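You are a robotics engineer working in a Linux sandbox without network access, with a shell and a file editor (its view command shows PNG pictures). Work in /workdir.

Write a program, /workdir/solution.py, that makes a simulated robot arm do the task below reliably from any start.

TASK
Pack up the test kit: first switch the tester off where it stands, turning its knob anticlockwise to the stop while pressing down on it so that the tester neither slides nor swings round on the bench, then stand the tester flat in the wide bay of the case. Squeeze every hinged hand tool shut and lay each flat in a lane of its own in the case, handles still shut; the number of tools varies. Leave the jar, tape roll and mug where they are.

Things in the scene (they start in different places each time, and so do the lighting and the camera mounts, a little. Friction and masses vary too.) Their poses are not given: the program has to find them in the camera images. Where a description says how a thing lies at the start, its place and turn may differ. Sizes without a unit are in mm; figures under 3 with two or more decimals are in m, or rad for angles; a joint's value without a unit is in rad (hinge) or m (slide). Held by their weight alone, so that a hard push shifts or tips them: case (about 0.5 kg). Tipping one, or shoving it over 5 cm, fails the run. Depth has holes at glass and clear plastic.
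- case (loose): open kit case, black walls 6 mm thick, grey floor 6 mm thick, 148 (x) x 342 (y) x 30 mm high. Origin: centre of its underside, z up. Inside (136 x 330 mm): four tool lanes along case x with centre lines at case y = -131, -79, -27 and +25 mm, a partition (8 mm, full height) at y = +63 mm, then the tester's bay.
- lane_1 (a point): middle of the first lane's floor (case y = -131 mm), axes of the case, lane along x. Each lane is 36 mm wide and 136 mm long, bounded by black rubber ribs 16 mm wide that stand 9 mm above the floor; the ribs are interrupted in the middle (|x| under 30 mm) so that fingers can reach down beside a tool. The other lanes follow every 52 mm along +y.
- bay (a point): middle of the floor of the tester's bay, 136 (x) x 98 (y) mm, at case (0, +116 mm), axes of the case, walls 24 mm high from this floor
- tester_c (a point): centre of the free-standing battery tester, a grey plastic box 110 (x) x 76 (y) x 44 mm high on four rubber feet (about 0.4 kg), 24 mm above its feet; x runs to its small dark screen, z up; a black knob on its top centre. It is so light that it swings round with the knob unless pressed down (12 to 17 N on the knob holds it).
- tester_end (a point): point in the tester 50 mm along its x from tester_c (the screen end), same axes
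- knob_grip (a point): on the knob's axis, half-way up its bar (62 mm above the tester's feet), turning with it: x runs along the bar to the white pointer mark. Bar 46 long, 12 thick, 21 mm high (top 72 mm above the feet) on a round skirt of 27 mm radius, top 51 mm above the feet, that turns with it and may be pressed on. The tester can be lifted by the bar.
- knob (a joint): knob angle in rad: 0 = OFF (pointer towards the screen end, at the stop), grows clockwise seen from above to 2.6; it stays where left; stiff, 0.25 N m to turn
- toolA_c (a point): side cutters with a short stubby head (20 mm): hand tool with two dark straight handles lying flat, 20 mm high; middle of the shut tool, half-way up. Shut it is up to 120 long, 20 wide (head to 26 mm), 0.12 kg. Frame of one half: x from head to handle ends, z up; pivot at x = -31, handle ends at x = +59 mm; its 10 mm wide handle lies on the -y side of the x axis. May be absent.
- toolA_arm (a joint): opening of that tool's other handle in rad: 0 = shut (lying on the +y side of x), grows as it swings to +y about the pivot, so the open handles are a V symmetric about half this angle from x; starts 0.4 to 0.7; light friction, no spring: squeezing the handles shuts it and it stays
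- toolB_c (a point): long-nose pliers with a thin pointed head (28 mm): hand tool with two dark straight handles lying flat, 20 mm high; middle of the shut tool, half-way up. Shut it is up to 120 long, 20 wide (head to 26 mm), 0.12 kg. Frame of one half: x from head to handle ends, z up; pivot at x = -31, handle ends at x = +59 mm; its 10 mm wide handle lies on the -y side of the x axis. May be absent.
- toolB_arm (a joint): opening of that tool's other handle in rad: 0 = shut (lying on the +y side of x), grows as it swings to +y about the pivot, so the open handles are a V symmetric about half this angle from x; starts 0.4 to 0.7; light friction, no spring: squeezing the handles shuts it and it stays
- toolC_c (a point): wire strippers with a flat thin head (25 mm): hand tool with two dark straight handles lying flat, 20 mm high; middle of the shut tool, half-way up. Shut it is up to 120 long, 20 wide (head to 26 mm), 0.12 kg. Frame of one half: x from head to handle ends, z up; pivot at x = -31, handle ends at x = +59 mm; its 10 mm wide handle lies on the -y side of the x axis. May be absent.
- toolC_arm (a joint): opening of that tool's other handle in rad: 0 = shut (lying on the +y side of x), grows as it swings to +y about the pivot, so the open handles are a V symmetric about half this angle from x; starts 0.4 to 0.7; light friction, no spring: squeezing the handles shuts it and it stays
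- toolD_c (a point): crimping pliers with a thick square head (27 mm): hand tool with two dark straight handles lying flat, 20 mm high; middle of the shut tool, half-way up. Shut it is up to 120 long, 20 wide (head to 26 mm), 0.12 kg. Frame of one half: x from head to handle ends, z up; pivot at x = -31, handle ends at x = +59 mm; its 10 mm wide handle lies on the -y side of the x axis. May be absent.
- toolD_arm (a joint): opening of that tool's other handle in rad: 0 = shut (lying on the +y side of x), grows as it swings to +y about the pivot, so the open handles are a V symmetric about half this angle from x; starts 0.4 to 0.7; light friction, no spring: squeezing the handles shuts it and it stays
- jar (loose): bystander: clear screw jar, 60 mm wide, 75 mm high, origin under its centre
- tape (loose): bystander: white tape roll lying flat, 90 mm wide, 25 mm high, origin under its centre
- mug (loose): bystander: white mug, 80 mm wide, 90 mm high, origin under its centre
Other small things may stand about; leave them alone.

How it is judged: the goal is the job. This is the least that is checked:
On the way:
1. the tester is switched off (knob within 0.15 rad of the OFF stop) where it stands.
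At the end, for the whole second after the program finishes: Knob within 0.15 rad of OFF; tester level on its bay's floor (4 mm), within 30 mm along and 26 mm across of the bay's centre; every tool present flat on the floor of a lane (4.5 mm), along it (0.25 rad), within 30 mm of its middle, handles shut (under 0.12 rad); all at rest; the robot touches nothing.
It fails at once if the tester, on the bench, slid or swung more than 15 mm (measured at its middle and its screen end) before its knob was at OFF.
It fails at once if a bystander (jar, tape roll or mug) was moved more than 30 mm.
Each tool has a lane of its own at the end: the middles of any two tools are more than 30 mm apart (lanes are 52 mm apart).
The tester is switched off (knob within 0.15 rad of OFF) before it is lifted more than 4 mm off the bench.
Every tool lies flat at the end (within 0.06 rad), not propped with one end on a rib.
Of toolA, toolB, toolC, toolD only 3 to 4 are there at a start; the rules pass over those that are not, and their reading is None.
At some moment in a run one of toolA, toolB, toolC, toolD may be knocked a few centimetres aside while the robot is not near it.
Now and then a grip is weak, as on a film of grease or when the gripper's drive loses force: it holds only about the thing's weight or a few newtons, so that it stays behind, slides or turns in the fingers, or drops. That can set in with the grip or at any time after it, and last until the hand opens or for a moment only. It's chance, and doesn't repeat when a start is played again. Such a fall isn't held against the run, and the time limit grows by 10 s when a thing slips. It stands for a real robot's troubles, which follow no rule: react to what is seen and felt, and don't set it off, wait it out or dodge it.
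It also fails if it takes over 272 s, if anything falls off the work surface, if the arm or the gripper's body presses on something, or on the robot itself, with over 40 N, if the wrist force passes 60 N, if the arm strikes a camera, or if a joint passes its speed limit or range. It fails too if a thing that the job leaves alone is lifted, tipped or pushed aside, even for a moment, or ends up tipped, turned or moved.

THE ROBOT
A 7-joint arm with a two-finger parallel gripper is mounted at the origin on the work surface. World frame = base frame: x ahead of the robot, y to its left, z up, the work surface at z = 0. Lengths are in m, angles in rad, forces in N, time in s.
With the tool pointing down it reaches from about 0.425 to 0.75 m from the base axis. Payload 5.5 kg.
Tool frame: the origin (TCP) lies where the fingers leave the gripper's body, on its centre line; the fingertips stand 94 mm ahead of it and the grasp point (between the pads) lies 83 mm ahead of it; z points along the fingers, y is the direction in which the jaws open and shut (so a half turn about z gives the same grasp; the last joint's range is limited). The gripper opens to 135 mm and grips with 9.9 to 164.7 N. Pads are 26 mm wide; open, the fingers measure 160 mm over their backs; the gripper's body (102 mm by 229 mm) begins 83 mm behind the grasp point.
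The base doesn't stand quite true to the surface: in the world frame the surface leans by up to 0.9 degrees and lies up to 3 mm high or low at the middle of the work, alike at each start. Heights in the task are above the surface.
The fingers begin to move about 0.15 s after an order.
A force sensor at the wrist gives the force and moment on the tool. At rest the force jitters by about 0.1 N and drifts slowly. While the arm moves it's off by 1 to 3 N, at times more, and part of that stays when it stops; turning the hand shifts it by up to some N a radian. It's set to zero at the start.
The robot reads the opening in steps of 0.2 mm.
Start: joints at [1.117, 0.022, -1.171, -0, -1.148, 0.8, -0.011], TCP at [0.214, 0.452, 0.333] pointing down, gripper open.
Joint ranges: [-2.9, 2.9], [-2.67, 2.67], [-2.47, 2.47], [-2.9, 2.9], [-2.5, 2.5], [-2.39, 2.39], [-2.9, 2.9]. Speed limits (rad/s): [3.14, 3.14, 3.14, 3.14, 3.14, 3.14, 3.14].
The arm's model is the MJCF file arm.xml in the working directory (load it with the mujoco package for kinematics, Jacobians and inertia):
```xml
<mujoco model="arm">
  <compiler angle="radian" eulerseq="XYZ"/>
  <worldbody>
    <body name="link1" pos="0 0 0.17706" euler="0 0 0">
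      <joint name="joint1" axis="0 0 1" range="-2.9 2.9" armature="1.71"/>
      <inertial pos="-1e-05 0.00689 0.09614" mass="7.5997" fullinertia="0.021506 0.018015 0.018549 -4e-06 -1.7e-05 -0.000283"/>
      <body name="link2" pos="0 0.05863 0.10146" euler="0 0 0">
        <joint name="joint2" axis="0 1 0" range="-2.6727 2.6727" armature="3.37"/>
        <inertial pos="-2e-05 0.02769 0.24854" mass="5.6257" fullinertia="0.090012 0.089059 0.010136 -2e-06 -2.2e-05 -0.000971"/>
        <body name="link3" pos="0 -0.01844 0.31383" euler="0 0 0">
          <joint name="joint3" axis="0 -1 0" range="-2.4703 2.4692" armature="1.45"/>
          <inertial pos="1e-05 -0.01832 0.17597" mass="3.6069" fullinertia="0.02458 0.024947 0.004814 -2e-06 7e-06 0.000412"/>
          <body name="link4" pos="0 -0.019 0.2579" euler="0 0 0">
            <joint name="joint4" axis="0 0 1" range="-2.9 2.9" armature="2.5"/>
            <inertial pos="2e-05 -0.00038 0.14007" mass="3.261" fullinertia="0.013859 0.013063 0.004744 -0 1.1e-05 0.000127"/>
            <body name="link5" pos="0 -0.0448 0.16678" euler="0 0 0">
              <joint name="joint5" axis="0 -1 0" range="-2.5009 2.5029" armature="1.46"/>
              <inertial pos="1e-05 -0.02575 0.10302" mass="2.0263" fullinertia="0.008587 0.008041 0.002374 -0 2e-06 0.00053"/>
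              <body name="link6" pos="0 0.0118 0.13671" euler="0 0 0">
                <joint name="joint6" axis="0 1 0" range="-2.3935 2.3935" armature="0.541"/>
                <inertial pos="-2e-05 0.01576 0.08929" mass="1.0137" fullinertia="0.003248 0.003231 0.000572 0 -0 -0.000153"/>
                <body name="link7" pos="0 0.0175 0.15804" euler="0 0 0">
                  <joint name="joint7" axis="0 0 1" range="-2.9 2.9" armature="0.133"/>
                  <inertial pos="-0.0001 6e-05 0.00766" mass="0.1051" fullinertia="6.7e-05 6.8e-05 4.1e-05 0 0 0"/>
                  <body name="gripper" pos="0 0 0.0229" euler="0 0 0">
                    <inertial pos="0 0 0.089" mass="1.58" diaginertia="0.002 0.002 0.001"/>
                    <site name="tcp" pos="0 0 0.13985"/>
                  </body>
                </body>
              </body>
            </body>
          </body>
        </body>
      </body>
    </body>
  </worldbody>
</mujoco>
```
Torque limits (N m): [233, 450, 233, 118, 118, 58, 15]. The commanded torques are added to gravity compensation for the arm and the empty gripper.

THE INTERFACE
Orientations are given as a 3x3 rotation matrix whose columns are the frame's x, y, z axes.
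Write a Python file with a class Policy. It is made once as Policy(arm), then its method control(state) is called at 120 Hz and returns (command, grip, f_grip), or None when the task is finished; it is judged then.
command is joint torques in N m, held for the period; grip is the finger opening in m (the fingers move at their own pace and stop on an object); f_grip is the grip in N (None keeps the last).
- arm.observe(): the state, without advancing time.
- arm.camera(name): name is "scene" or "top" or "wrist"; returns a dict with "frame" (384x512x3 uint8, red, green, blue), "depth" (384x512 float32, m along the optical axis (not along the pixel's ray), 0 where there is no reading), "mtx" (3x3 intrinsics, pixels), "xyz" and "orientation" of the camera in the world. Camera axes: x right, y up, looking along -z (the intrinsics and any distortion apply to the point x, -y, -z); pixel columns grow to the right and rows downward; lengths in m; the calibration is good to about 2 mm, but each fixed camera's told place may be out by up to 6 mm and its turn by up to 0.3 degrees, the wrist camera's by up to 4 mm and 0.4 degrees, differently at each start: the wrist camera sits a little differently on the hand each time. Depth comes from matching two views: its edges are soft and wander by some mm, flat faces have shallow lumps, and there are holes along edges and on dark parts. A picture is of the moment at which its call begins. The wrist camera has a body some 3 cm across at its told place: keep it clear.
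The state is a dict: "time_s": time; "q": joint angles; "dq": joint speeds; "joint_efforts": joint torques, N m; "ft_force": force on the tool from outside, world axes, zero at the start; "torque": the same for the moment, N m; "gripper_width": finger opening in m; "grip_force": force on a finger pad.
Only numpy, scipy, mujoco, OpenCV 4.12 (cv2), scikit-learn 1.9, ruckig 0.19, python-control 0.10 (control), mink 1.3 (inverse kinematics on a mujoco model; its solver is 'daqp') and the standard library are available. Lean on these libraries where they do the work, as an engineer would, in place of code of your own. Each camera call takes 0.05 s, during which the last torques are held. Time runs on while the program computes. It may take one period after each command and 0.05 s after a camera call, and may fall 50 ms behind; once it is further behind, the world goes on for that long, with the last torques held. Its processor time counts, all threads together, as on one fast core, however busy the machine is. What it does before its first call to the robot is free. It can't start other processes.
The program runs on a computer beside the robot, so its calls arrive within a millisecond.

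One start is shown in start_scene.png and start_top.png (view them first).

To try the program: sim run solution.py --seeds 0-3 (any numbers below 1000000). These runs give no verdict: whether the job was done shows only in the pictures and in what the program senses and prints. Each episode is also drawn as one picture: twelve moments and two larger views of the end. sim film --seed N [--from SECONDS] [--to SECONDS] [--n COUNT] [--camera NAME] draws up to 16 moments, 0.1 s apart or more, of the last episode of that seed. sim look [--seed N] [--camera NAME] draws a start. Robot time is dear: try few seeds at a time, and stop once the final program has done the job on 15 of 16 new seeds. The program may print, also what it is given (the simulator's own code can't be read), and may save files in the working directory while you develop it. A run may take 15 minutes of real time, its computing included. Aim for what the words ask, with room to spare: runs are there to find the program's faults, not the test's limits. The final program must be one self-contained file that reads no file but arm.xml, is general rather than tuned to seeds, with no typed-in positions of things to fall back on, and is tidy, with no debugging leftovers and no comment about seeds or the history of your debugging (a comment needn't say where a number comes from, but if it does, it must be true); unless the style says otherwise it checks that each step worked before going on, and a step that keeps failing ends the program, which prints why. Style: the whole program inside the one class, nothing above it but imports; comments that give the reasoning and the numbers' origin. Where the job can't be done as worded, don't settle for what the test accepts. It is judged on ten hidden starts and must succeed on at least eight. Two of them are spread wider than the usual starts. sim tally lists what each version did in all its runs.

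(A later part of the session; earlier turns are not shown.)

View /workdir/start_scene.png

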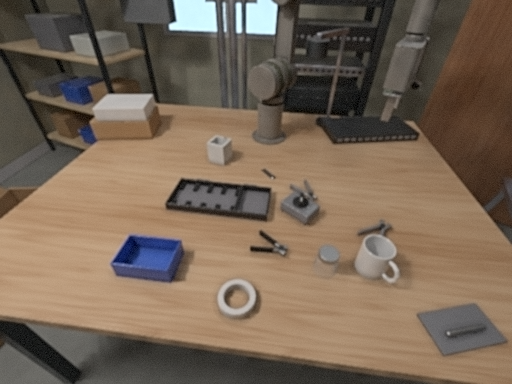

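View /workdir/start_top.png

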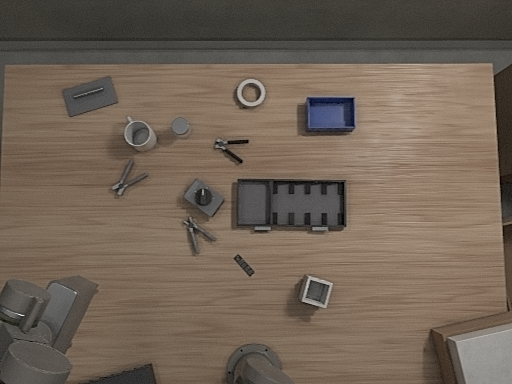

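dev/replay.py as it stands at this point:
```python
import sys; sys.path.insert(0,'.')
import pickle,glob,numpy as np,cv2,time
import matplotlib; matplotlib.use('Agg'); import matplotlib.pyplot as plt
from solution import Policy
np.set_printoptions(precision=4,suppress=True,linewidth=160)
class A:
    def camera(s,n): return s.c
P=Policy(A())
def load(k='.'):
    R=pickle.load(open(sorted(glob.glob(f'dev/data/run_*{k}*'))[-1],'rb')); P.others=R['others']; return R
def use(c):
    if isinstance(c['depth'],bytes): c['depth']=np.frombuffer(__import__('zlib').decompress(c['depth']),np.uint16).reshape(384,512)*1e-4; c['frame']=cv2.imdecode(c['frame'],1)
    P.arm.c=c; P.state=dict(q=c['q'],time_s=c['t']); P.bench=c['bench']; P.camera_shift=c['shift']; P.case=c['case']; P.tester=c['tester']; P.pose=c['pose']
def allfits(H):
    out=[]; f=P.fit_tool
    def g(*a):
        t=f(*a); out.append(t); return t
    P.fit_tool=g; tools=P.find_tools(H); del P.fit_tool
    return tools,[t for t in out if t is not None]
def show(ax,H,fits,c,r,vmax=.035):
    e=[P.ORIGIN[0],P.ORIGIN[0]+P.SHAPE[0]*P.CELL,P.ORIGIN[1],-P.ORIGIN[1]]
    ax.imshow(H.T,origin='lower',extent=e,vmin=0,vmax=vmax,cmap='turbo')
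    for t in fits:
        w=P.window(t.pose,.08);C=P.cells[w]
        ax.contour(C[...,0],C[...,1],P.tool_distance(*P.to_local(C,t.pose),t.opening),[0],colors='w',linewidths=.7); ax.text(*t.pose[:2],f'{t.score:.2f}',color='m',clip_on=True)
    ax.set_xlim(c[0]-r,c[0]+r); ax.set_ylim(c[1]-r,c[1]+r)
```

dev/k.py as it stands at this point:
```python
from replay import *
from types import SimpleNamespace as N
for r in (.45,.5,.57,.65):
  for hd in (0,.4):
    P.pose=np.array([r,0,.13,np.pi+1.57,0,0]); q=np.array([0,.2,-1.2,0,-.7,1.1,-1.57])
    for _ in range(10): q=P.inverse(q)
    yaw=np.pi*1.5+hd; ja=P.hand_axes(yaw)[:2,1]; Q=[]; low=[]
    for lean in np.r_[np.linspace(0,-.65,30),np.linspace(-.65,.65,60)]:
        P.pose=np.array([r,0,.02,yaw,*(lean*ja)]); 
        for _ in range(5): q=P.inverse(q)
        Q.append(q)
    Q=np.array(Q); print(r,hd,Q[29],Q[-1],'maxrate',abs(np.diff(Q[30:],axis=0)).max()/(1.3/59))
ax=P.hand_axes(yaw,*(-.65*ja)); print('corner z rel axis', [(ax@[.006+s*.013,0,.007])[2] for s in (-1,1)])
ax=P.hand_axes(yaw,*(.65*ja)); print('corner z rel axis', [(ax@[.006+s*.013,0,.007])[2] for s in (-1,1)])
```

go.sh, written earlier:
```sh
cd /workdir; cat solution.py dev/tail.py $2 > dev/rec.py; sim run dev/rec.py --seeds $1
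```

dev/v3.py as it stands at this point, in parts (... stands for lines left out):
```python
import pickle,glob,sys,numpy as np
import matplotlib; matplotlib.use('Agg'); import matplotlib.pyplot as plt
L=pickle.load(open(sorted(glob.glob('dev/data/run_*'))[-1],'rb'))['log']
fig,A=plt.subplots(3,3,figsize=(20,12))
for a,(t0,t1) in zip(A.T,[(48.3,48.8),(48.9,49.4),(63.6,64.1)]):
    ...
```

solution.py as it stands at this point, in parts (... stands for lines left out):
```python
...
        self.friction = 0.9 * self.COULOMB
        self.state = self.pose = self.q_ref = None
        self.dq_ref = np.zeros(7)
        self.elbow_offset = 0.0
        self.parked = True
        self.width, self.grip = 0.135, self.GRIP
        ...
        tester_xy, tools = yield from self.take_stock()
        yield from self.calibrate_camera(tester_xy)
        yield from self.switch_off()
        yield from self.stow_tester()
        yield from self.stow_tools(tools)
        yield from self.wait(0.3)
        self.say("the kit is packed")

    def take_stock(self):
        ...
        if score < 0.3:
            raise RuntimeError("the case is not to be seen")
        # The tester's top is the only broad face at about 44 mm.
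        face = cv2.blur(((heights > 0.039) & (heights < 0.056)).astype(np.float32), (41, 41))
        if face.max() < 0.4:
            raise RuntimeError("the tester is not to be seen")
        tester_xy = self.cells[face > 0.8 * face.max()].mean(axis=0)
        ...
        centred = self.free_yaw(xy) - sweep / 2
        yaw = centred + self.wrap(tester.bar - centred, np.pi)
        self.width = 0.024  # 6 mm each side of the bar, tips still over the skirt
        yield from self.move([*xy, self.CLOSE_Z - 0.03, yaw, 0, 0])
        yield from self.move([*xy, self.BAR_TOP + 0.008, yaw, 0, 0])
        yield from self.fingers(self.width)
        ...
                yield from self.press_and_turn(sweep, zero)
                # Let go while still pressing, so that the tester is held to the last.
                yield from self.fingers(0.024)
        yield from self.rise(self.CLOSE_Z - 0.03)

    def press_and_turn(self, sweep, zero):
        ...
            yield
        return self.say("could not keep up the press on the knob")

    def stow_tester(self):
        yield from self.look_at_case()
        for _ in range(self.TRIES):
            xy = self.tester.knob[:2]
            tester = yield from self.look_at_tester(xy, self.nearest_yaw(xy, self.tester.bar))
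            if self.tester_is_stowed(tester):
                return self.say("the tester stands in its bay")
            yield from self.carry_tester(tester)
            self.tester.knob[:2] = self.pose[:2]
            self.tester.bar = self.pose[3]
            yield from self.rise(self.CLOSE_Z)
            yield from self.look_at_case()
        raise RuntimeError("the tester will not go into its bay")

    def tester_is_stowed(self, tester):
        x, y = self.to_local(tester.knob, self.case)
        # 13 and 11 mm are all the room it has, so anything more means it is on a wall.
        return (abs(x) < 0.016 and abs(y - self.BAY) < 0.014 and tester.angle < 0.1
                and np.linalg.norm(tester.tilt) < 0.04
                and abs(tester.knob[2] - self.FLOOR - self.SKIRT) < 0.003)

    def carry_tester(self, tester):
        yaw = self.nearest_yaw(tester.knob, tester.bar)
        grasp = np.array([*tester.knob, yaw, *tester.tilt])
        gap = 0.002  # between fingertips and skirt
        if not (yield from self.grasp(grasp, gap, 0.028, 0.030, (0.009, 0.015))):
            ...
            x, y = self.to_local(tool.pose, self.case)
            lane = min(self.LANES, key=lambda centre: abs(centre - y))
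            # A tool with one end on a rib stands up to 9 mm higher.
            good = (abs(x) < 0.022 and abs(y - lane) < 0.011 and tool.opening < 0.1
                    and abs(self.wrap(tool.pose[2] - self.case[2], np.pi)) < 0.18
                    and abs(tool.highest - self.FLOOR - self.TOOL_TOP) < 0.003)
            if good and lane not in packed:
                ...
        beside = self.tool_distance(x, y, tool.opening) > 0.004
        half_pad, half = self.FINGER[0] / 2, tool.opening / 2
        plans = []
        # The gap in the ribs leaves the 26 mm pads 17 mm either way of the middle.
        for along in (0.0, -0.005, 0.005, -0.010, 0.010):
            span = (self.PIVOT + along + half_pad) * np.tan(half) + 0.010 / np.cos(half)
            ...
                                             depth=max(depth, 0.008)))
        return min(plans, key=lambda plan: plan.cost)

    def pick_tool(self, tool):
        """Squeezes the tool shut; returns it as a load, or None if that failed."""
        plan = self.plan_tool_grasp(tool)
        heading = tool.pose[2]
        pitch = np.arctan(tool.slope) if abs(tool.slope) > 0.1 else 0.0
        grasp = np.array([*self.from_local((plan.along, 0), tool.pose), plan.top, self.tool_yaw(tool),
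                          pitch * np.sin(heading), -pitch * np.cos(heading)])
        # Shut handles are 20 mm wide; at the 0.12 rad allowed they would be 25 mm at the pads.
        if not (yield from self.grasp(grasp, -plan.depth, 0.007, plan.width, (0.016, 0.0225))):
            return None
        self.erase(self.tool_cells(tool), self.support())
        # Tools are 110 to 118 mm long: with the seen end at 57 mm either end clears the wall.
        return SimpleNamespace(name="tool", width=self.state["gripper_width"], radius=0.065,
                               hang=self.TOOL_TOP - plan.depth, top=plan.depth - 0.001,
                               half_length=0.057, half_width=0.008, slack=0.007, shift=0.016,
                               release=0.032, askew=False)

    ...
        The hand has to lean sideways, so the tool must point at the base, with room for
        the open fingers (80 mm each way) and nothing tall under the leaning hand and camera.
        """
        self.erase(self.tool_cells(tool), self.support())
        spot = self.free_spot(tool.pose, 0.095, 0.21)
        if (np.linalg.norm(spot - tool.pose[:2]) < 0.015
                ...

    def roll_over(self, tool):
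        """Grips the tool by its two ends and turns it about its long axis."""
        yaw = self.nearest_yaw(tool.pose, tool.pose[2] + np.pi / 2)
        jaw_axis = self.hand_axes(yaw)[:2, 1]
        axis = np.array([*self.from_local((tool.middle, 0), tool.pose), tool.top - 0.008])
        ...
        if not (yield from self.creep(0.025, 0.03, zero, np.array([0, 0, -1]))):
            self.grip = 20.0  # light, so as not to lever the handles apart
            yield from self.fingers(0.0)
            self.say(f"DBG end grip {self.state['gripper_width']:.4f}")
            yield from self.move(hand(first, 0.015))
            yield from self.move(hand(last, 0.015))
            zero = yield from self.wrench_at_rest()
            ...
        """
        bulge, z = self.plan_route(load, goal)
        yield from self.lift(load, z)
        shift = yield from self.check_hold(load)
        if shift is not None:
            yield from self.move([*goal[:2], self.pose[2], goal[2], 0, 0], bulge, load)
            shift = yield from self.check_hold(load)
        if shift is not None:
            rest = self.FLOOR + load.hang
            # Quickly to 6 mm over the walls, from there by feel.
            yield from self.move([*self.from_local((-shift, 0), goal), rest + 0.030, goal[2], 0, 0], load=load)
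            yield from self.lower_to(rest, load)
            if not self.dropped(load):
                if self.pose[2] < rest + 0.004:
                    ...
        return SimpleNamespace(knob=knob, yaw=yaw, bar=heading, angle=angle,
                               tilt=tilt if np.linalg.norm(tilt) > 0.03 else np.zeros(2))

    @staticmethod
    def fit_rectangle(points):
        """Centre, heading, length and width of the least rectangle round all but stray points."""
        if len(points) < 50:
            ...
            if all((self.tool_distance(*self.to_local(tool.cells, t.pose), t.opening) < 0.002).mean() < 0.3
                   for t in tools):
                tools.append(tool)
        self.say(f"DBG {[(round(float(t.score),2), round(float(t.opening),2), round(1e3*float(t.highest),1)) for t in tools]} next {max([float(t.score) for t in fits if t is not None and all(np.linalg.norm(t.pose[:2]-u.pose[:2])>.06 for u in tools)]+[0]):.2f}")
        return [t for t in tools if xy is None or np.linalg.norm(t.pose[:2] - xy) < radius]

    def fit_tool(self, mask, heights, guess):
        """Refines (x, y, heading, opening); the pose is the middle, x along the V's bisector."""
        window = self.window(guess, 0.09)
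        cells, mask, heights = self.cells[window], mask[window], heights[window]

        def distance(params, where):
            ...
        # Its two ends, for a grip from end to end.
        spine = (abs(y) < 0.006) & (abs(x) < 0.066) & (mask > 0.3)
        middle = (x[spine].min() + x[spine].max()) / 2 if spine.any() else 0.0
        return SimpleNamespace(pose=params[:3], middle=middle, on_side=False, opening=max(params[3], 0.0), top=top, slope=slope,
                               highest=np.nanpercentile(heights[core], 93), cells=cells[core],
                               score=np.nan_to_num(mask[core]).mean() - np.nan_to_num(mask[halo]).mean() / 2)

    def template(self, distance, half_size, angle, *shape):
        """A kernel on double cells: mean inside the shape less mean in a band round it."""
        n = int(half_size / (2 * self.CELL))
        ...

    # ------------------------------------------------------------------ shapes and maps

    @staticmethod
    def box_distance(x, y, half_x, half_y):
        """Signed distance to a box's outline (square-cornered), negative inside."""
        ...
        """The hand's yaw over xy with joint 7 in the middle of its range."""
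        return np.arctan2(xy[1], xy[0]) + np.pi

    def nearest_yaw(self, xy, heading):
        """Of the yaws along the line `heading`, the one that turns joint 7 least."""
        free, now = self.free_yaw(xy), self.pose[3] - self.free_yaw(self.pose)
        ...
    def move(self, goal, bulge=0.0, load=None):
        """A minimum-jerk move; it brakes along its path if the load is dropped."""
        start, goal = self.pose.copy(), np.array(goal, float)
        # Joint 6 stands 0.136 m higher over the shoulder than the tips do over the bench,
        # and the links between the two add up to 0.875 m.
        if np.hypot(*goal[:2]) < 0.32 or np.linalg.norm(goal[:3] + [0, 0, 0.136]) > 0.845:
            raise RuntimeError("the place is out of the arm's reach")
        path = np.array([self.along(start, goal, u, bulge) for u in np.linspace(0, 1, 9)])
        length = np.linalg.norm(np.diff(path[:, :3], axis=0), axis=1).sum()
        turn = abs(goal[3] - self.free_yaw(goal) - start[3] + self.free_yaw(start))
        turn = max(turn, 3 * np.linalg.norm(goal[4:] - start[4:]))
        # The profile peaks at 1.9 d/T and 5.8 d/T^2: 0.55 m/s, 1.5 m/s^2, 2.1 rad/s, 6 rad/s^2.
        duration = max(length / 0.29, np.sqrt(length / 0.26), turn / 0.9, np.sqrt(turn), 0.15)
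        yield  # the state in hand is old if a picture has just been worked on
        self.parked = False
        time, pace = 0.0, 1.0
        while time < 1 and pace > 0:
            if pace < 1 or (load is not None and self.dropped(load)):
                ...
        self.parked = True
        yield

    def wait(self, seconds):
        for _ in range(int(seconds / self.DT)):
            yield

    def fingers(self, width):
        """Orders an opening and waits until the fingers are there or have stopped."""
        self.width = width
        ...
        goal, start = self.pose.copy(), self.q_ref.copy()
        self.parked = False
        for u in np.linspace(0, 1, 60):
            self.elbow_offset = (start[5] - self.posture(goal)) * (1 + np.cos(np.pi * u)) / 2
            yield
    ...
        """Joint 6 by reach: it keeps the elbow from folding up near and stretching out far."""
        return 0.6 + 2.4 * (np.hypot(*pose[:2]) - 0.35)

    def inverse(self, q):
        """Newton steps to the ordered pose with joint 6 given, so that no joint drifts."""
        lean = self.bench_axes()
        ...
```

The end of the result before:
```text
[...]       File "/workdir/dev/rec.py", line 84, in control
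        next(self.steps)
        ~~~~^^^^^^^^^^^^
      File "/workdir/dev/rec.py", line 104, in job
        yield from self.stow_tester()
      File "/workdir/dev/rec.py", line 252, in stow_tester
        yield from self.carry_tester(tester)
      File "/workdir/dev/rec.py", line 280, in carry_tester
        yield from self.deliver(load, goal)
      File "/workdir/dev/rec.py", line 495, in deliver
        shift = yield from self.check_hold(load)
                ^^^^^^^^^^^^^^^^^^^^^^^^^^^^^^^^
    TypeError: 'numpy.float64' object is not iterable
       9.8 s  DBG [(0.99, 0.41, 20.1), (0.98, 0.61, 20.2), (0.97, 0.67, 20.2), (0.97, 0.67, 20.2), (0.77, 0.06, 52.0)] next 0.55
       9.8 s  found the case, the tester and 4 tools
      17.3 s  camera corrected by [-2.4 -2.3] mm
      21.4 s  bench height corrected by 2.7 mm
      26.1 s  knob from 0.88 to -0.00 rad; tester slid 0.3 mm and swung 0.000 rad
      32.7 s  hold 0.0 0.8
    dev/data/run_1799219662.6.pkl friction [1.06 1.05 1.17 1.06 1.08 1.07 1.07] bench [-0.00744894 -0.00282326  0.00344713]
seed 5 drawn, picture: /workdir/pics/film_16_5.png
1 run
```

```bash
cd /workdir; sed -i 's/shift = yield from self.check_hold(load)/shift = self.check_hold(load)/' solution.py; bash dev/go.sh 5 dev/roll.py
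```

```text
seed 5: ran (252.67 s, 6.02 s of it while the program computed)
  peaks (forces smoothed over 0.04 s; joint_speed as a share of its limit): {'wrist_N': 24.29, 'joint_speed': 0.54}
  printed:
       9.8 s  DBG [(0.99, 0.41, 20.1), (0.98, 0.61, 20.2), (0.97, 0.67, 20.2), (0.97, 0.67, 20.2), (0.77, 0.06, 52.0)] next 0.55
       9.8 s  found the case, the tester and 4 tools
      17.1 s  camera corrected by [-2.4 -2.2] mm
      21.2 s  bench height corrected by 2.7 mm
      26.1 s  knob from 0.90 to -0.01 rad; tester slid 0.0 mm and swung -0.000 rad
      33.3 s  hold -0.4 0.7
      34.5 s  hold -0.3 0.7
      40.3 s  the tester stands in its bay
      42.6 s  DBG [(0.98, 0.41, 20.2), (0.9, 0.66, 20.1)] next 0.73
      46.0 s  setting the tool down on the bench
      52.8 s  DBG [(1.0, 0.0, 20.2)] next 0.70
    SHOT 18 [0.42270543 0.34123121 0.68202628] 0.0010517989632148998
      52.8 s  rolling a tool off its side
      59.1 s  DBG end grip 0.1148
      68.2 s  DBG [(0.94, 0.0, 20.4)] next 0.71
    SHOT 19 [0.42258884 0.34227643 0.6723003 ] 0.0010915262232116946
      68.2 s  rolling a tool off its side
      73.0 s  DBG end grip 0.1148
      82.0 s  DBG [(1.0, 0.01, 20.2)] next 0.72
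    SHOT 20 [0.42212182 0.34235845 0.66108204] 0.002139648810514261
      87.3 s  hold -3.4 -3.8
      90.3 s  hold -3.5 -3.4
      99.0 s  DBG [(0.98, 0.62, 20.2)] next 0.00
     101.7 s  setting the tool down on the bench
     108.1 s  DBG [(1.0, 0.0, 20.1)] next 0.00
    SHOT 25 [0.4588274  0.43922906 3.90109157] 3.25587555644255e-05
     108.1 s  rolling a tool off its side
     114.1 s  DBG end grip 0.1169
     123.0 s  DBG [(0.97, 0.01, 26.3)] next 0.00
    SHOT 26 [0.4571882  0.43829119 3.90916414] -0.0010763619781674616
     123.0 s  rolling a tool off its side
     127.7 s  DBG end grip 0.1170
     136.9 s  DBG [(0.99, 0.05, 20.1)] next 0.00
    SHOT 27 [0.45889511 0.43892861 0.71851512] -0.0008158591715686919
     142.5 s  hold -0.1 4.0
     145.6 s  hold -0.0 4.1
     155.5 s  DBG [(0.97, 0.67, 20.2), (0.88, 0.66, 20.1)] next 0.00
     158.4 s  setting the tool down on the bench
     165.1 s  DBG [(0.98, 0.01, 20.2), (0.97, 0.67, 20.2)] next 0.00
    SHOT 32 [0.57820737 0.11074022 3.3325073 ] -0.00022520219092472468
     165.1 s  rolling a tool off its side
     171.4 s  DBG end grip 0.1177
     180.6 s  DBG [(0.97, 0.69, 20.2), (0.94, 0.0, 20.4)] next 0.00
    SHOT 33 [0.57716163 0.11132141 3.33052365] -0.00038747267010922487
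     180.6 s  rolling a tool off its side
     185.5 s  DBG end grip 0.1177
     194.5 s  DBG [(0.98, 0.0, 20.1), (0.96, 0.69, 20.1)] next 0.00
    SHOT 34 [0.57718103 0.11155197 3.33879903] 8.877711057716023e-05
     200.2 s  hold 0.1 2.4
     201.8 s  hold 0.3 2.3
     208.5 s  DBG [(0.98, 0.68, 20.1)] next 0.00
     208.5 s  rolling a tool off its side
     215.8 s  DBG end grip 0.0359
     226.0 s  DBG [(0.79, 0.0, 20.1)] next 0.00
    SHOT 39 [0.50099481 0.2264223  2.64323523] 0.010011229558730482
     228.9 s  poor grip: 9.7 mm, 60 N
     230.8 s  DBG [(0.94, 1.14, 20.2)] next 0.00
    SHOT 40 [0.49032743 0.20771353 3.20312322] -0.02963403411900436
     233.9 s  setting the tool down on the bench
     240.3 s  DBG [(1.0, 0.02, 20.1)] next 0.00
    SHOT 41 [0.4962578  0.20996969 0.39993339] 0.003563299151862487
     243.6 s  hold -7.6 3.1
     245.4 s  hold -7.6 3.0
     251.4 s  the kit is packed
    dev/data/run_1799219912.0.pkl friction [1.11 1.06 1.09 1.6  1.14 1.08 1.08] bench [-0.00744894 -0.00282326  0.0034386 ]
seed 5 drawn, picture: /workdir/pics/film_17_5.png
1 run
```

```bash
cd /workdir; cat > dev/v5.py <<'EOF'
from replay import *
R=load(); S=R['shots']; P.say=lambda *a:None
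ids=[18,19,20,25,26,27,32,33,34,41]
fig,A=plt.subplots(len(ids),3,figsize=(18,20))
for a,i in zip(A,ids):
    use(S[i]); pts=P.bench_points()[0]; H=P.height_map(pts); xy=P.from_local((.06,0),P.pose[[0,1,3]])
    t=min(P.find_tools(H,xy,.1),key=lambda t:np.linalg.norm(t.pose[:2]-xy))
    x,y=P.to_local(pts,t.pose); m=(abs(x)<.07)&(abs(y)<.02)
    a[0].scatter(x[m],y[m],c=pts[m,2],s=6,vmin=0,vmax=.027,cmap='turbo');a[0].set_aspect('equal');a[0].set_title(str(i))
    x,y=P.to_local(P.cells,t.pose); m=(abs(x)<.07)&(abs(y)<.008); a[1].plot(x[m],H[m],'.');a[1].set_ylim(.008,.028);a[1].grid()
    a[2].imshow(S[i]['frame'][20:240,150:370])
plt.tight_layout();plt.savefig('m.png',dpi=90)
EOF
python dev/v5.py
```

View /workdir/m.png

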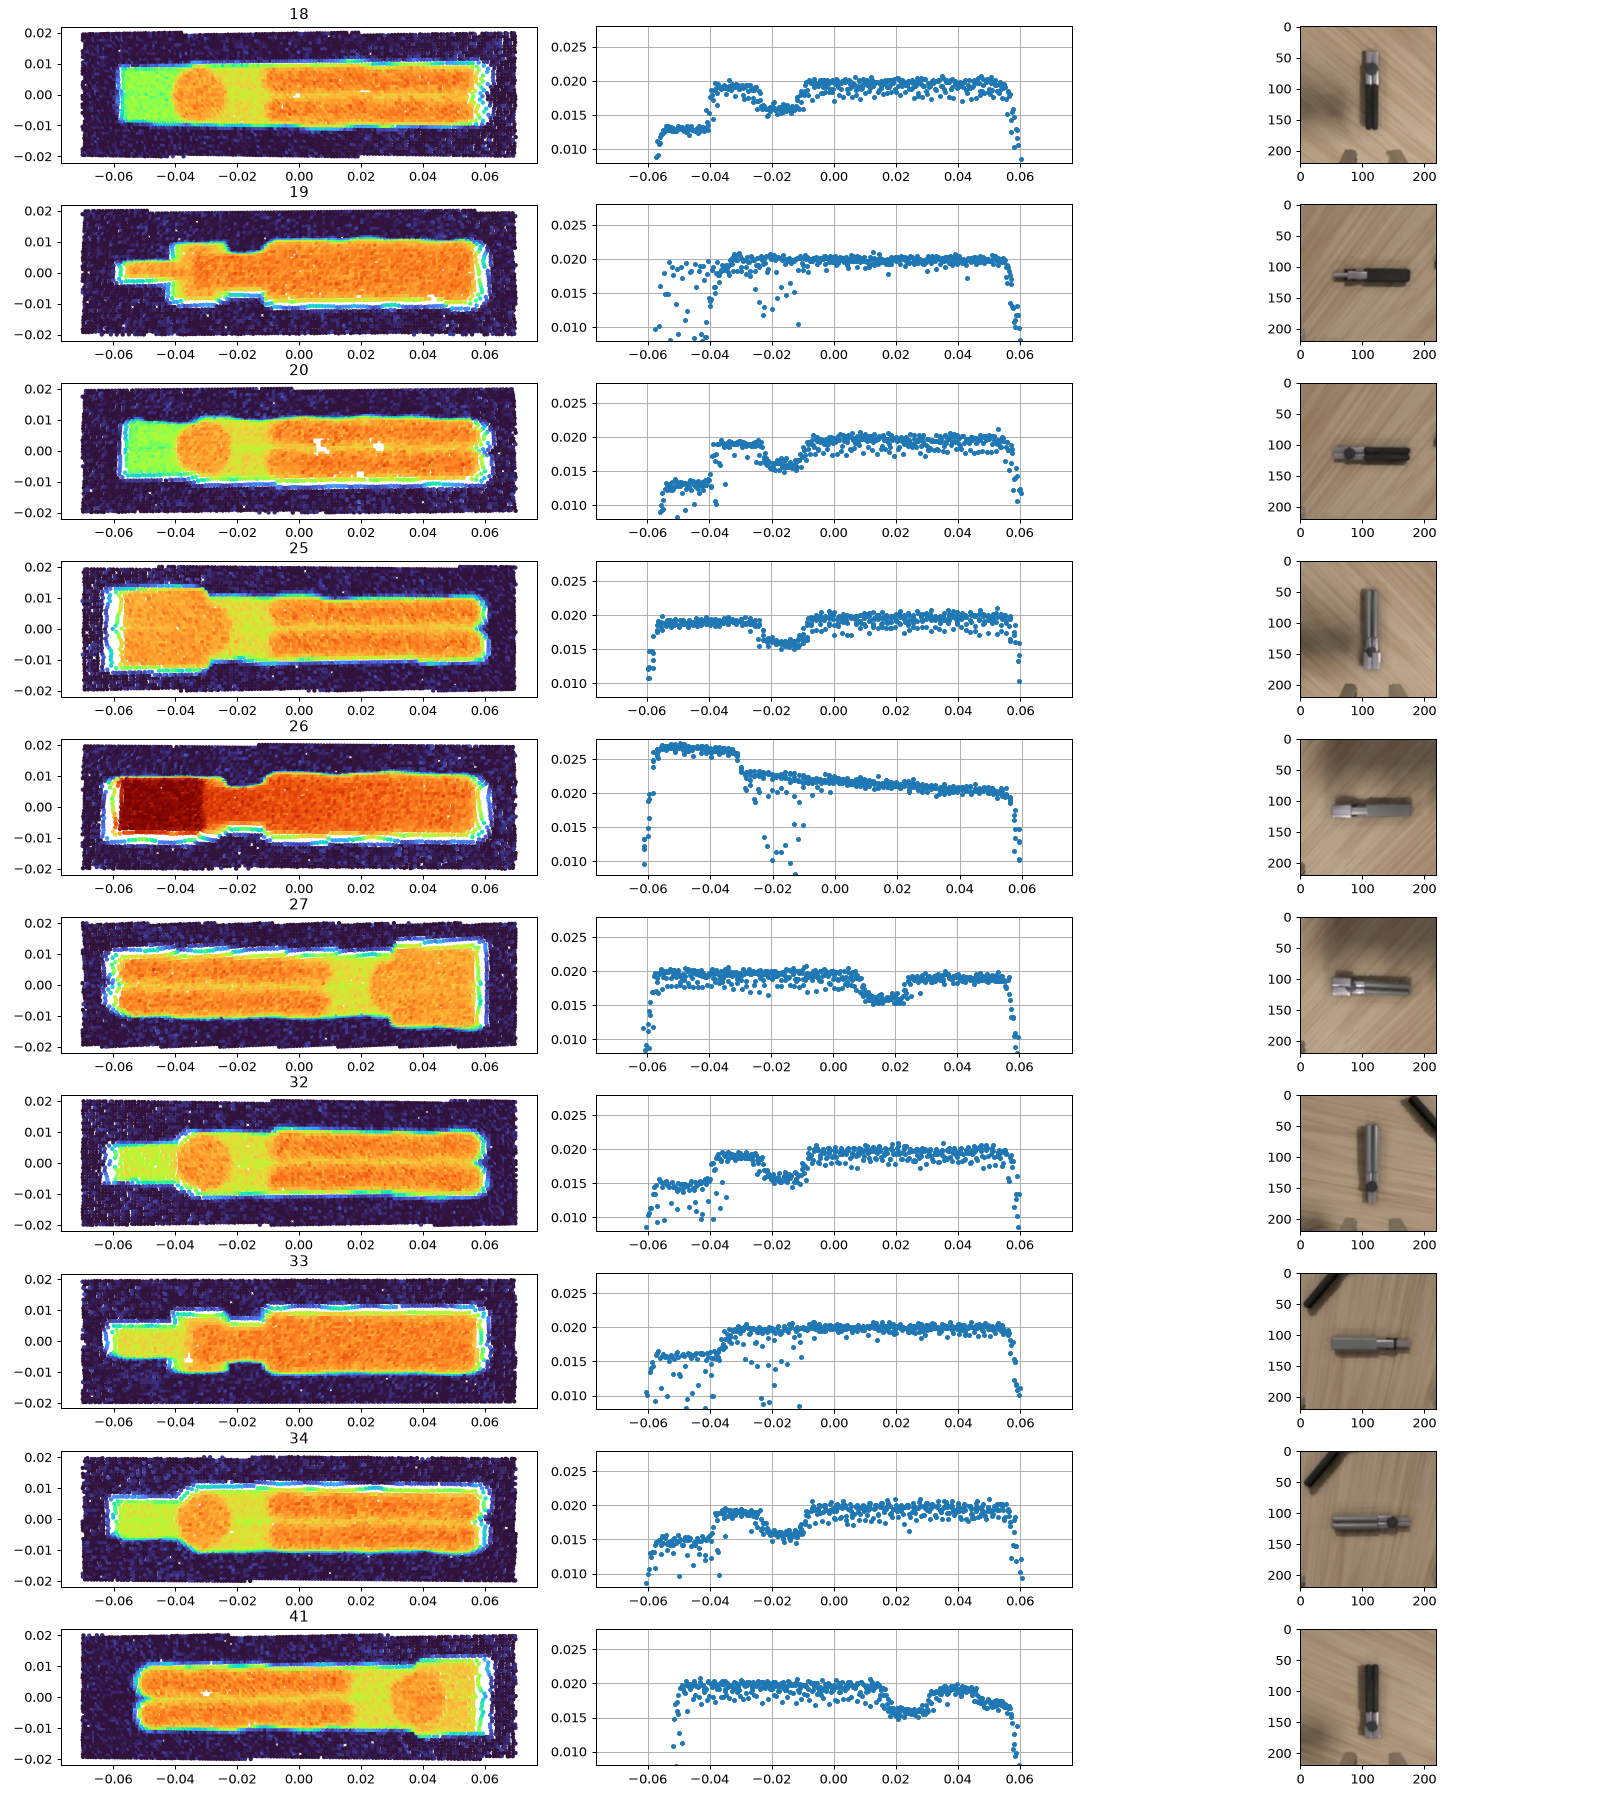

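```bash
cd /workdir; python - <<'EOF'
s=open('solution.py').read()
def rep(a,b):
    global s
    assert s.count(a)==1,a
    s=s.replace(a,b)
def between(a,b,new):
    global s
    i=s.index(a); j=s.index(b,i); s=s[:i]+new+s[j:]
# on-side test and direction
rep("""        return SimpleNamespace(pose=params[:3], middle=middle, on_side=False,""",
"""        notch = self.find_notch(x, y, heights) if params[3] < 0.2 else -0.016
        if may_flip and notch is not None and notch > 0:
            # A shut tool has much the same outline both ways round; the notch shows the head.
            return self.fit_tool(*maps, [*params[:2], params[2] + np.pi, 0.0], False)
        return SimpleNamespace(pose=params[:3], middle=middle, on_side=notch is None,""")
rep("def fit_tool(self, mask, heights, guess):","def fit_tool(self, mask, heights, guess, may_flip=True):")
rep("""        window = self.window(guess, 0.09)
""","""        maps, window = (mask, heights), self.window(guess, 0.09)
""")
rep("""    def template(self""",'''    @staticmethod
    def find_notch(x, y, heights):
        """Where along a shut tool its neck is, or None if the tool lies on its side.

        Measured: lying flat, the neck between pivot and handles is 13 mm long and 3.5 mm
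        lower than both; on its side the tool's crest runs straight through.
        """
        places = np.arange(-0.044, 0.045, 0.002)
        strip = (abs(y) < 0.007) & np.isfinite(heights)
        slices = [heights[strip & (abs(x - place) < 0.0025)] for place in places]
        crest = np.array([np.percentile(cut, 75) if len(cut) else np.nan for cut in slices])
        if np.isnan(crest).mean() > 0.3:
            return 0.0  # too many holes to tell, and most tools lie flat
        crest -= places * np.nanmedian(crest[5:] - crest[:-5]) / 0.010
        depth = np.nan_to_num(np.minimum(crest[12:], crest[:-12]) - crest[6:-6])
        return places[6:-6][depth.argmax()] if depth.max() > 0.0017 else None

    def template(self''')
rep("good = (abs(x) < 0.022 and abs(y - lane) < 0.011 and tool.opening < 0.1\n","good = (abs(x) < 0.022 and abs(y - lane) < 0.011 and tool.opening < 0.09 and not tool.on_side\n")
rep("""            self.say(f"DBG end grip {self.state['gripper_width']:.4f}")\n""","")
rep("top=plan.depth - 0.001,","top=plan.depth - 0.003,")
rep("slack=0.007,","slack=0.0075,")
rep("""        # Tools are 110 to 118 mm long: with the seen end at 57 mm either end clears the wall.
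""","""        # Tools are 110 to 118 mm long: with the seen end at 57 mm either end clears the wall.
        # That end is a handle's or a head's, up to 7 mm lower.
""")
rep("""width=self.state["gripper_width"], radius=0.065,""","""width=self.state["gripper_width"], radius=0.065 + abs(plan.along),""")
# cramped grasps
between("        # The gap in the ribs","    def pick_tool",'''        # The gap in the ribs leaves the 26 mm pads 17 mm either way of the middle. A grip
        # further out only serves to fetch a hemmed-in tool to a free place.
        for along in (0.0, -0.005, 0.005, -0.010, 0.010, -0.025, 0.025, -0.035, 0.04):
            span = (self.PIVOT + along + half_pad) * np.tan(half) + 0.010 / np.cos(half)
            if along < -0.02:  # the pads reach the head, 26 mm wide and gaping like the handles
                span = max(span, 0.013 + 0.02 * np.tan(half))
            top = tool.top + tool.slope * along
            # The body is 102 by 229 mm; keep it 10 mm over a mug.
            body = heights[(abs(x - along) < 0.06) & (abs(y) < 0.125)].max() + 0.010 - self.TIP
            for room in (0.009, 0.006, 0.004):
                under = (beside & (abs(x - along) < half_pad + 0.003) & (abs(y) > span)
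                         & (abs(y) < span + room + self.FINGER[1] + 0.003))
                free = top - max(heights[under].max() + 0.002, body)
                depth = min(free, 0.016)
                # Less than 8 mm of pad on the handles is no hold.
                cost = (30 * abs(along) + 40 * (0.009 - room) + 40 * (0.016 - depth)
                        + 2 * (depth < 0.008))
                plans.append(SimpleNamespace(cost=cost, along=along, top=top, width=2 * (span + room),
                                             depth=max(depth, 0.008), clear=0.007 + max(-free, 0)))
        return min(plans, key=lambda plan: plan.cost)

''')
between("        heading = tool.pose[2]\n","        self.erase(self.tool_cells(tool), self.support())\n        # Tools",'''        heading = tool.pose[2]
        pitch = np.clip(np.arctan(tool.slope), -0.5, 0.5) if abs(tool.slope) > 0.1 else 0.0
        yaw = self.middle_yaw(tool.pose, heading) if pitch else self.tool_yaw(tool)
        grasp = np.array([*self.from_local((plan.along, 0), tool.pose), plan.top, yaw,
                          pitch * np.sin(heading), -pitch * np.cos(heading)])
        # Shut handles are 20 mm wide; at the 0.12 rad allowed they would be 25 mm at the pads.
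        shut = (0.016, 0.0225 if abs(plan.along) < 0.02 else 0.028)
        if not (yield from self.grasp(grasp, -plan.depth, plan.clear, plan.width, shut)):
            return None
''')
rep("""        yaw = self.nearest_yaw(tester.knob, tester.bar)
""","""        yaw = (self.middle_yaw if tester.tilt.any() else self.nearest_yaw)(tester.knob, tester.bar)
""")
rep('''    def nearest_yaw(self''','''    def middle_yaw(self, xy, heading):
        """The yaw along the line `heading` that leaves joint 7 most room, as a tilt needs."""
        return self.free_yaw(xy) + self.wrap(heading - self.free_yaw(xy), np.pi)

    def nearest_yaw(self''')
rep("yaw = self.nearest_yaw(tool.pose, tool.pose[2] + np.pi / 2)","yaw = self.middle_yaw(tool.pose, tool.pose[2] + np.pi / 2)")
rep("""            # Quickly to 6 mm over the walls, from there by feel.
            yield from self.move([*self.from_local((-shift, 0), goal), rest + 0.030, goal[2], 0, 0], load=load)
""","""            # Quickly to 6 mm over the walls or whatever lies there, from there by feel.
            below = max(self.despeckle(self.heights)[self.inside(goal, 0.06, 0.025)].max(), 0.03)
            over = [*self.from_local((-shift, 0), goal), below + 0.006 + load.hang, goal[2], 0, 0]
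            yield from self.move(over, load=load)
""")
# posture and reach from the wrist
between("    @staticmethod\n    def posture","    def inverse",'''    def wrist(self, pose):
        """Joint 6's place from the shoulder's height, and the fingers' direction (see arm.xml)."""
        ahead = self.hand_axes(*pose[3:])[:, 2]
        return pose[:3] - 0.415 * ahead - [0, 0, 0.279], ahead

    def posture(self, pose):
        """Joint 6 by reach: it keeps the elbow from folding up near and stretching out far."""
        place, ahead = self.wrist(pose)
        radius = np.hypot(*place[:2])
        return 0.6 + 2.4 * (radius - 0.35) - np.arcsin(ahead[:2] @ place[:2] / radius)

''')
between("        # Joint 6 stands","            raise RuntimeError(\"the place",'''        wrist, _ = self.wrist(goal)
        # The links from the shoulder to joint 6 add up to 0.875 m.
        if np.hypot(*wrist[:2]) < 0.3 or np.linalg.norm(wrist) > 0.845:
''')
rep("""(length / 0.26), turn / 0.9, np.sqrt(turn), 0.15)
""","""(length / 0.26), turn / 0.9, np.sqrt(turn), 0.15)
        if load is not None:
            duration *= 1.3  # whatever falls has less speed to tumble or skid with
""")
rep("elbow_offset = 0.0","posture_offset = 0.0"); s=s.replace("elbow_offset","posture_offset")
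# knob on any level, final check
between("        yield from self.move([*xy, self.CLOSE_Z - 0.03, yaw","        yield from self.rise(self.CLOSE_Z - 0.03)",'''        skirt = tester.knob[2]
        yield from self.move([*xy, skirt + 0.05, yaw, 0, 0])
        yield from self.fingers(self.width)
        yield from self.move([*xy, skirt + 0.029, yaw, 0, 0])  # 8 mm over the bar
        zero = yield from self.wrench_at_rest()
        if (yield from self.creep(0.021, 0.025, zero)):
            self.say("the fingers met the knob's bar")
        elif not (yield from self.creep(0.016, 0.006, zero)):
            self.say("the fingers did not find the knob's skirt")
        else:
            # Where the skirt is felt against where it was seen gives the camera's error in height.
            error = self.pose[2] - skirt
            self.camera_shift[2] -= error
            self.bench[2] += error
            self.pose[2] -= error
            yield from self.fingers(0.0)
            yield from self.press_and_turn(sweep, zero)
            # Let go while still pressing, so that the tester is held to the last.
            yield from self.fingers(0.024)
''')
rep("yield from self.rise(self.CLOSE_Z - 0.03)","yield from self.rise(skirt + 0.05)")
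between("    def stow_tester","    def tester_is_stowed",'''    def stow_tester(self):
        for _ in range(self.TRIES):
            xy = self.tester.knob[:2]
            tester = yield from self.look_at_tester(xy, self.nearest_yaw(xy, self.tester.bar))
            if tester.angle > 0.1 and not tester.tilt.any():  # a fall has turned the knob
                yield from self.switch_off()
            elif self.tester_is_stowed(tester):
                return self.say("the tester stands in its bay, switched off")
            else:
                yield from self.carry_tester(tester)
                # It is next looked for where the hand left it.
                tester.knob[:2], tester.bar = self.pose[:2], self.pose[3]
                yield from self.rise(self.CLOSE_Z)
                yield from self.look_at_case()
        raise RuntimeError("the tester will not go into its bay")

''')
rep(""" < 0.014 and tester.angle < 0.1
                and np.linalg.norm(tester.tilt) < 0.04
""",""" < 0.014 and not tester.tilt.any()
""")
rep("""        yield from self.stow_tester()
        yield from self.stow_tools(tools)
        yield from self.wait(0.3)
""","""        yield from self.look_at_case()
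        yield from self.stow_tester()
        yield from self.stow_tools(tools)
        yield from self.stow_tester()  # only a look, unless it has been disturbed since
""")
between("    def wait(self","    def fingers","")
rep("""        face = cv2.blur(((heights > 0.039) & (heights < 0.056)).astype(np.float32), (41, 41))
""","""        face = (heights > 0.039) & (heights < 0.056) & self.in_reach()
        face = cv2.blur(face.astype(np.float32), (41, 41))
""")
rep("round(1e3*float(t.highest),1))","round(1e3*float(t.highest),1), 'SIDE'*t.on_side, round(float(t.slope),2))")
open('solution.py','w').write(s)
EOF
python dev/k.py; python dev/local.py | grep err
cat > dev/v6.py <<'EOF'
from replay import *
P.say=lambda *a:None
for f in sorted(glob.glob('dev/data/run_*')):
    try: R=pickle.load(open(f,'rb'))
    except Exception: continue
    S=R['shots']; P.others=R['others']; out=[]
    merged,near=np.full(P.SHAPE,np.nan),np.full(P.SHAPE,np.inf)
    for c in S[:8]:
        use(c); H=P.height_map(P.bench_points()[0]); d=np.linalg.norm(P.cells-c['pose'][:2],axis=-1); b=np.isfinite(H)&(d<near); merged[b]=H[b]; near[b]=d[b]
    h=np.nan_to_num(merged); w=((h>.021)&(h<.035)).astype(np.float32); sc,ca=P.candidates(w,P.case_templates,1)[0]
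    s2=P.candidates(w,[t for t in P.case_templates if abs(P.wrap(t[0][0]-ca[2],2*np.pi))>1],1)[0][0]
    for i,c in enumerate(S):
        if i>16 and (c['pose'][2]>.12) and (i==len(S)-1 or '9912' in f or i%5==0):
            use(c)
            out+=[(i,'S'*t.on_side,round(float(t.opening),2)) for t in P.find_tools(P.height_map(P.bench_points()[0])) if t.opening<.2]
    print(f[-10:],'case %.2f flipped %.2f'%(sc,s2),ca,R['case']-ca,' '.join(f'{a}{b}:{o}' for a,b,o in out))
EOF
python dev/v6.py
```

```text
0.45 0 [-0.562   0.0392 -1.9074  0.5376 -0.2823  1.2962 -2.2354] [ 0.5252  0.0392 -1.9467 -0.5517 -0.2312  1.2962 -0.9149] maxrate 1.2307932646135877
0.45 0.4 [-0.4136  0.267  -1.7112  0.4305 -0.0233  1.636  -2.456 ] [ 0.662  -0.2237 -2.1495 -0.6305 -0.5601  0.8805 -1.1515] maxrate 1.3946667159035022
0.5 0 [-0.5001  0.1658 -1.7962  0.5603 -0.1575  1.378  -2.1945] [ 0.4647  0.1658 -1.8364 -0.574  -0.1062  1.378  -0.9529] maxrate 1.1311516944874636
0.5 0.4 [-0.3724  0.4048 -1.5697  0.4497  0.0864  1.7329 -2.42  ] [ 0.5753 -0.1026 -2.0625 -0.6545 -0.4178  0.9472 -1.1963] maxrate 1.3497196731187946
0.57 0 [-0.4275  0.3499 -1.6154  0.5851  0.005   1.5014 -2.1398] [ 0.3945  0.3499 -1.6565 -0.5982  0.056   1.5014 -1.004 ] maxrate 1.0275213907423966
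0.57 0.4 [-0.3246  0.6103 -1.3338  0.472   0.2193  1.8733 -2.3668] [ 0.4746  0.0718 -1.921  -0.681  -0.2264  1.0556 -1.2503] maxrate 1.2941006015376582
0.65 0 [-0.3621  0.5762 -1.3616  0.6041  0.1671  1.6523 -2.0739] [ 0.3319  0.5762 -1.4032 -0.6156  0.2173  1.6523 -1.0668] maxrate 1.0324723865308878
0.65 0.4 [-0.2828  0.8829 -0.9766  0.494   0.3285  2.0391 -2.292 ] [ 0.3845  0.2793 -1.7268 -0.7004 -0.0245  1.1949 -1.3079] maxrate 1.2395342142250427
corner z rel axis [np.float64(-0.0013362817496911147), np.float64(-0.01707112829882814)]
corner z rel axis [np.float64(-0.009808891429995668), np.float64(0.005925955119141359)]
0.75 err [0.31 0.33 0.38] last [0.31 0.08 0.15] v [1.   1.35 1.74 0.07 1.05 1.18 1.69] [0.81 0.82 0.82 0.87 0.83 0.78 0.82] 0.0004829623712640326
1 err [0.36 0.46 0.36] last [0.36 0.07 0.17] v [1.   1.35 1.75 0.07 1.05 1.18 1.69] [1.08 1.09 1.1  0.96 1.1  1.06 1.09] 0.0003681785820685711
1.3 err [0.63 1.16 0.55] last [0.44 0.11 0.15] v [1.01 1.35 1.74 0.07 1.05 1.18 1.69] [1.41 1.42 1.42 1.08 1.43 1.38 1.41] 0.00036580452871559866
8670.7.pkl case 0.74 flipped 0.63 [ 0.462  -0.282   0.1047] [0.0044 0.0037 0.0046] 22:0.04
8915.2.pkl case 0.75 flipped 0.65 [ 0.462  -0.282   0.1047] [0.0043 0.0037 0.0043] 20:0.03 32:0.0 32:0.01 32:0.02 32:0.03
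8927.3.pkl case 0.83 flipped 0.70 [ 0.534  -0.334   6.1785] [-0.0006  0.0061  0.004 ] 20:0.03 32:0.0 32:0.03 32:0.02 32:0.01
9061.9.pkl case 0.78 flipped 0.67 [ 0.53   -0.306   6.2308] [ 0.0015  0.0018 -0.0032] 20:0.03 32:0.01 32:0.0 32:0.04 32:0.02
9065.0.pkl case 0.69 flipped 0.56 [ 0.466 -0.198  0.   ] [-0.0006 -0.0005  0.0201] 20:0.02 30:0.04
9068.1.pkl case 0.68 flipped 0.56 [ 0.61   -0.202   6.2308] [-0.0038  0.0021  0.0223] 20:0.03 32:0.02 32:0.0 32:0.03 32:0.01
9072.3.pkl case 0.77 flipped 0.65 [ 0.534  -0.238   6.1785] [-0.0014  0.0019  0.0072] 20:0.03 32:0.01 32:0.02 32:0.01 32:0.0
9190.5.pkl case 0.72 flipped 0.61 [ 0.486  -0.226   0.0524] [0.0002 0.0044 0.0128] 20:0.03 25:0.03 25:0.02 33:0.02 33:0.03 33:0.0 33:0.0
9193.2.pkl case 0.76 flipped 0.64 [ 0.522  -0.254   6.2308] [ 0.0001  0.0028 -0.0102] 20:0.03 32:0.01 32:0.0 32:0.02 32:0.03
9344.2.pkl case 0.70 flipped 0.58 [ 0.518  -0.27    6.1785] [0.0048 0.0018 0.0206] 35:0.01 35:0.02 35:0.02 35:0.0
9359.5.pkl case 0.77 flipped 0.65 [ 0.442  -0.322   6.1785] [ 0.0008  0.0086 -0.0102] 35:0.0 35:0.01
9368.6.pkl case 0.76 flipped 0.63 [ 0.478  -0.17    6.2308] [-0.0015  0.0025 -0.0066] 20:0.03 35:0.02 35:0.03 35:0.0 39:0.01 39:0.02 39:0.03 39:0.0
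9662.6.pkl case 0.78 flipped 0.66 [ 0.53   -0.306   6.2308] [ 0.0016  0.0016 -0.0036] 
9912.0.pkl case 0.78 flipped 0.66 [ 0.53   -0.306   6.2308] [ 0.0016  0.0018 -0.0047] 18:0.0 19S:0.0 20:0.01 25:0.0 26S:0.01 27:0.0 32:0.0 33S:0.0 34:0.0 39:0.0 39:0.0 41:0.0
```

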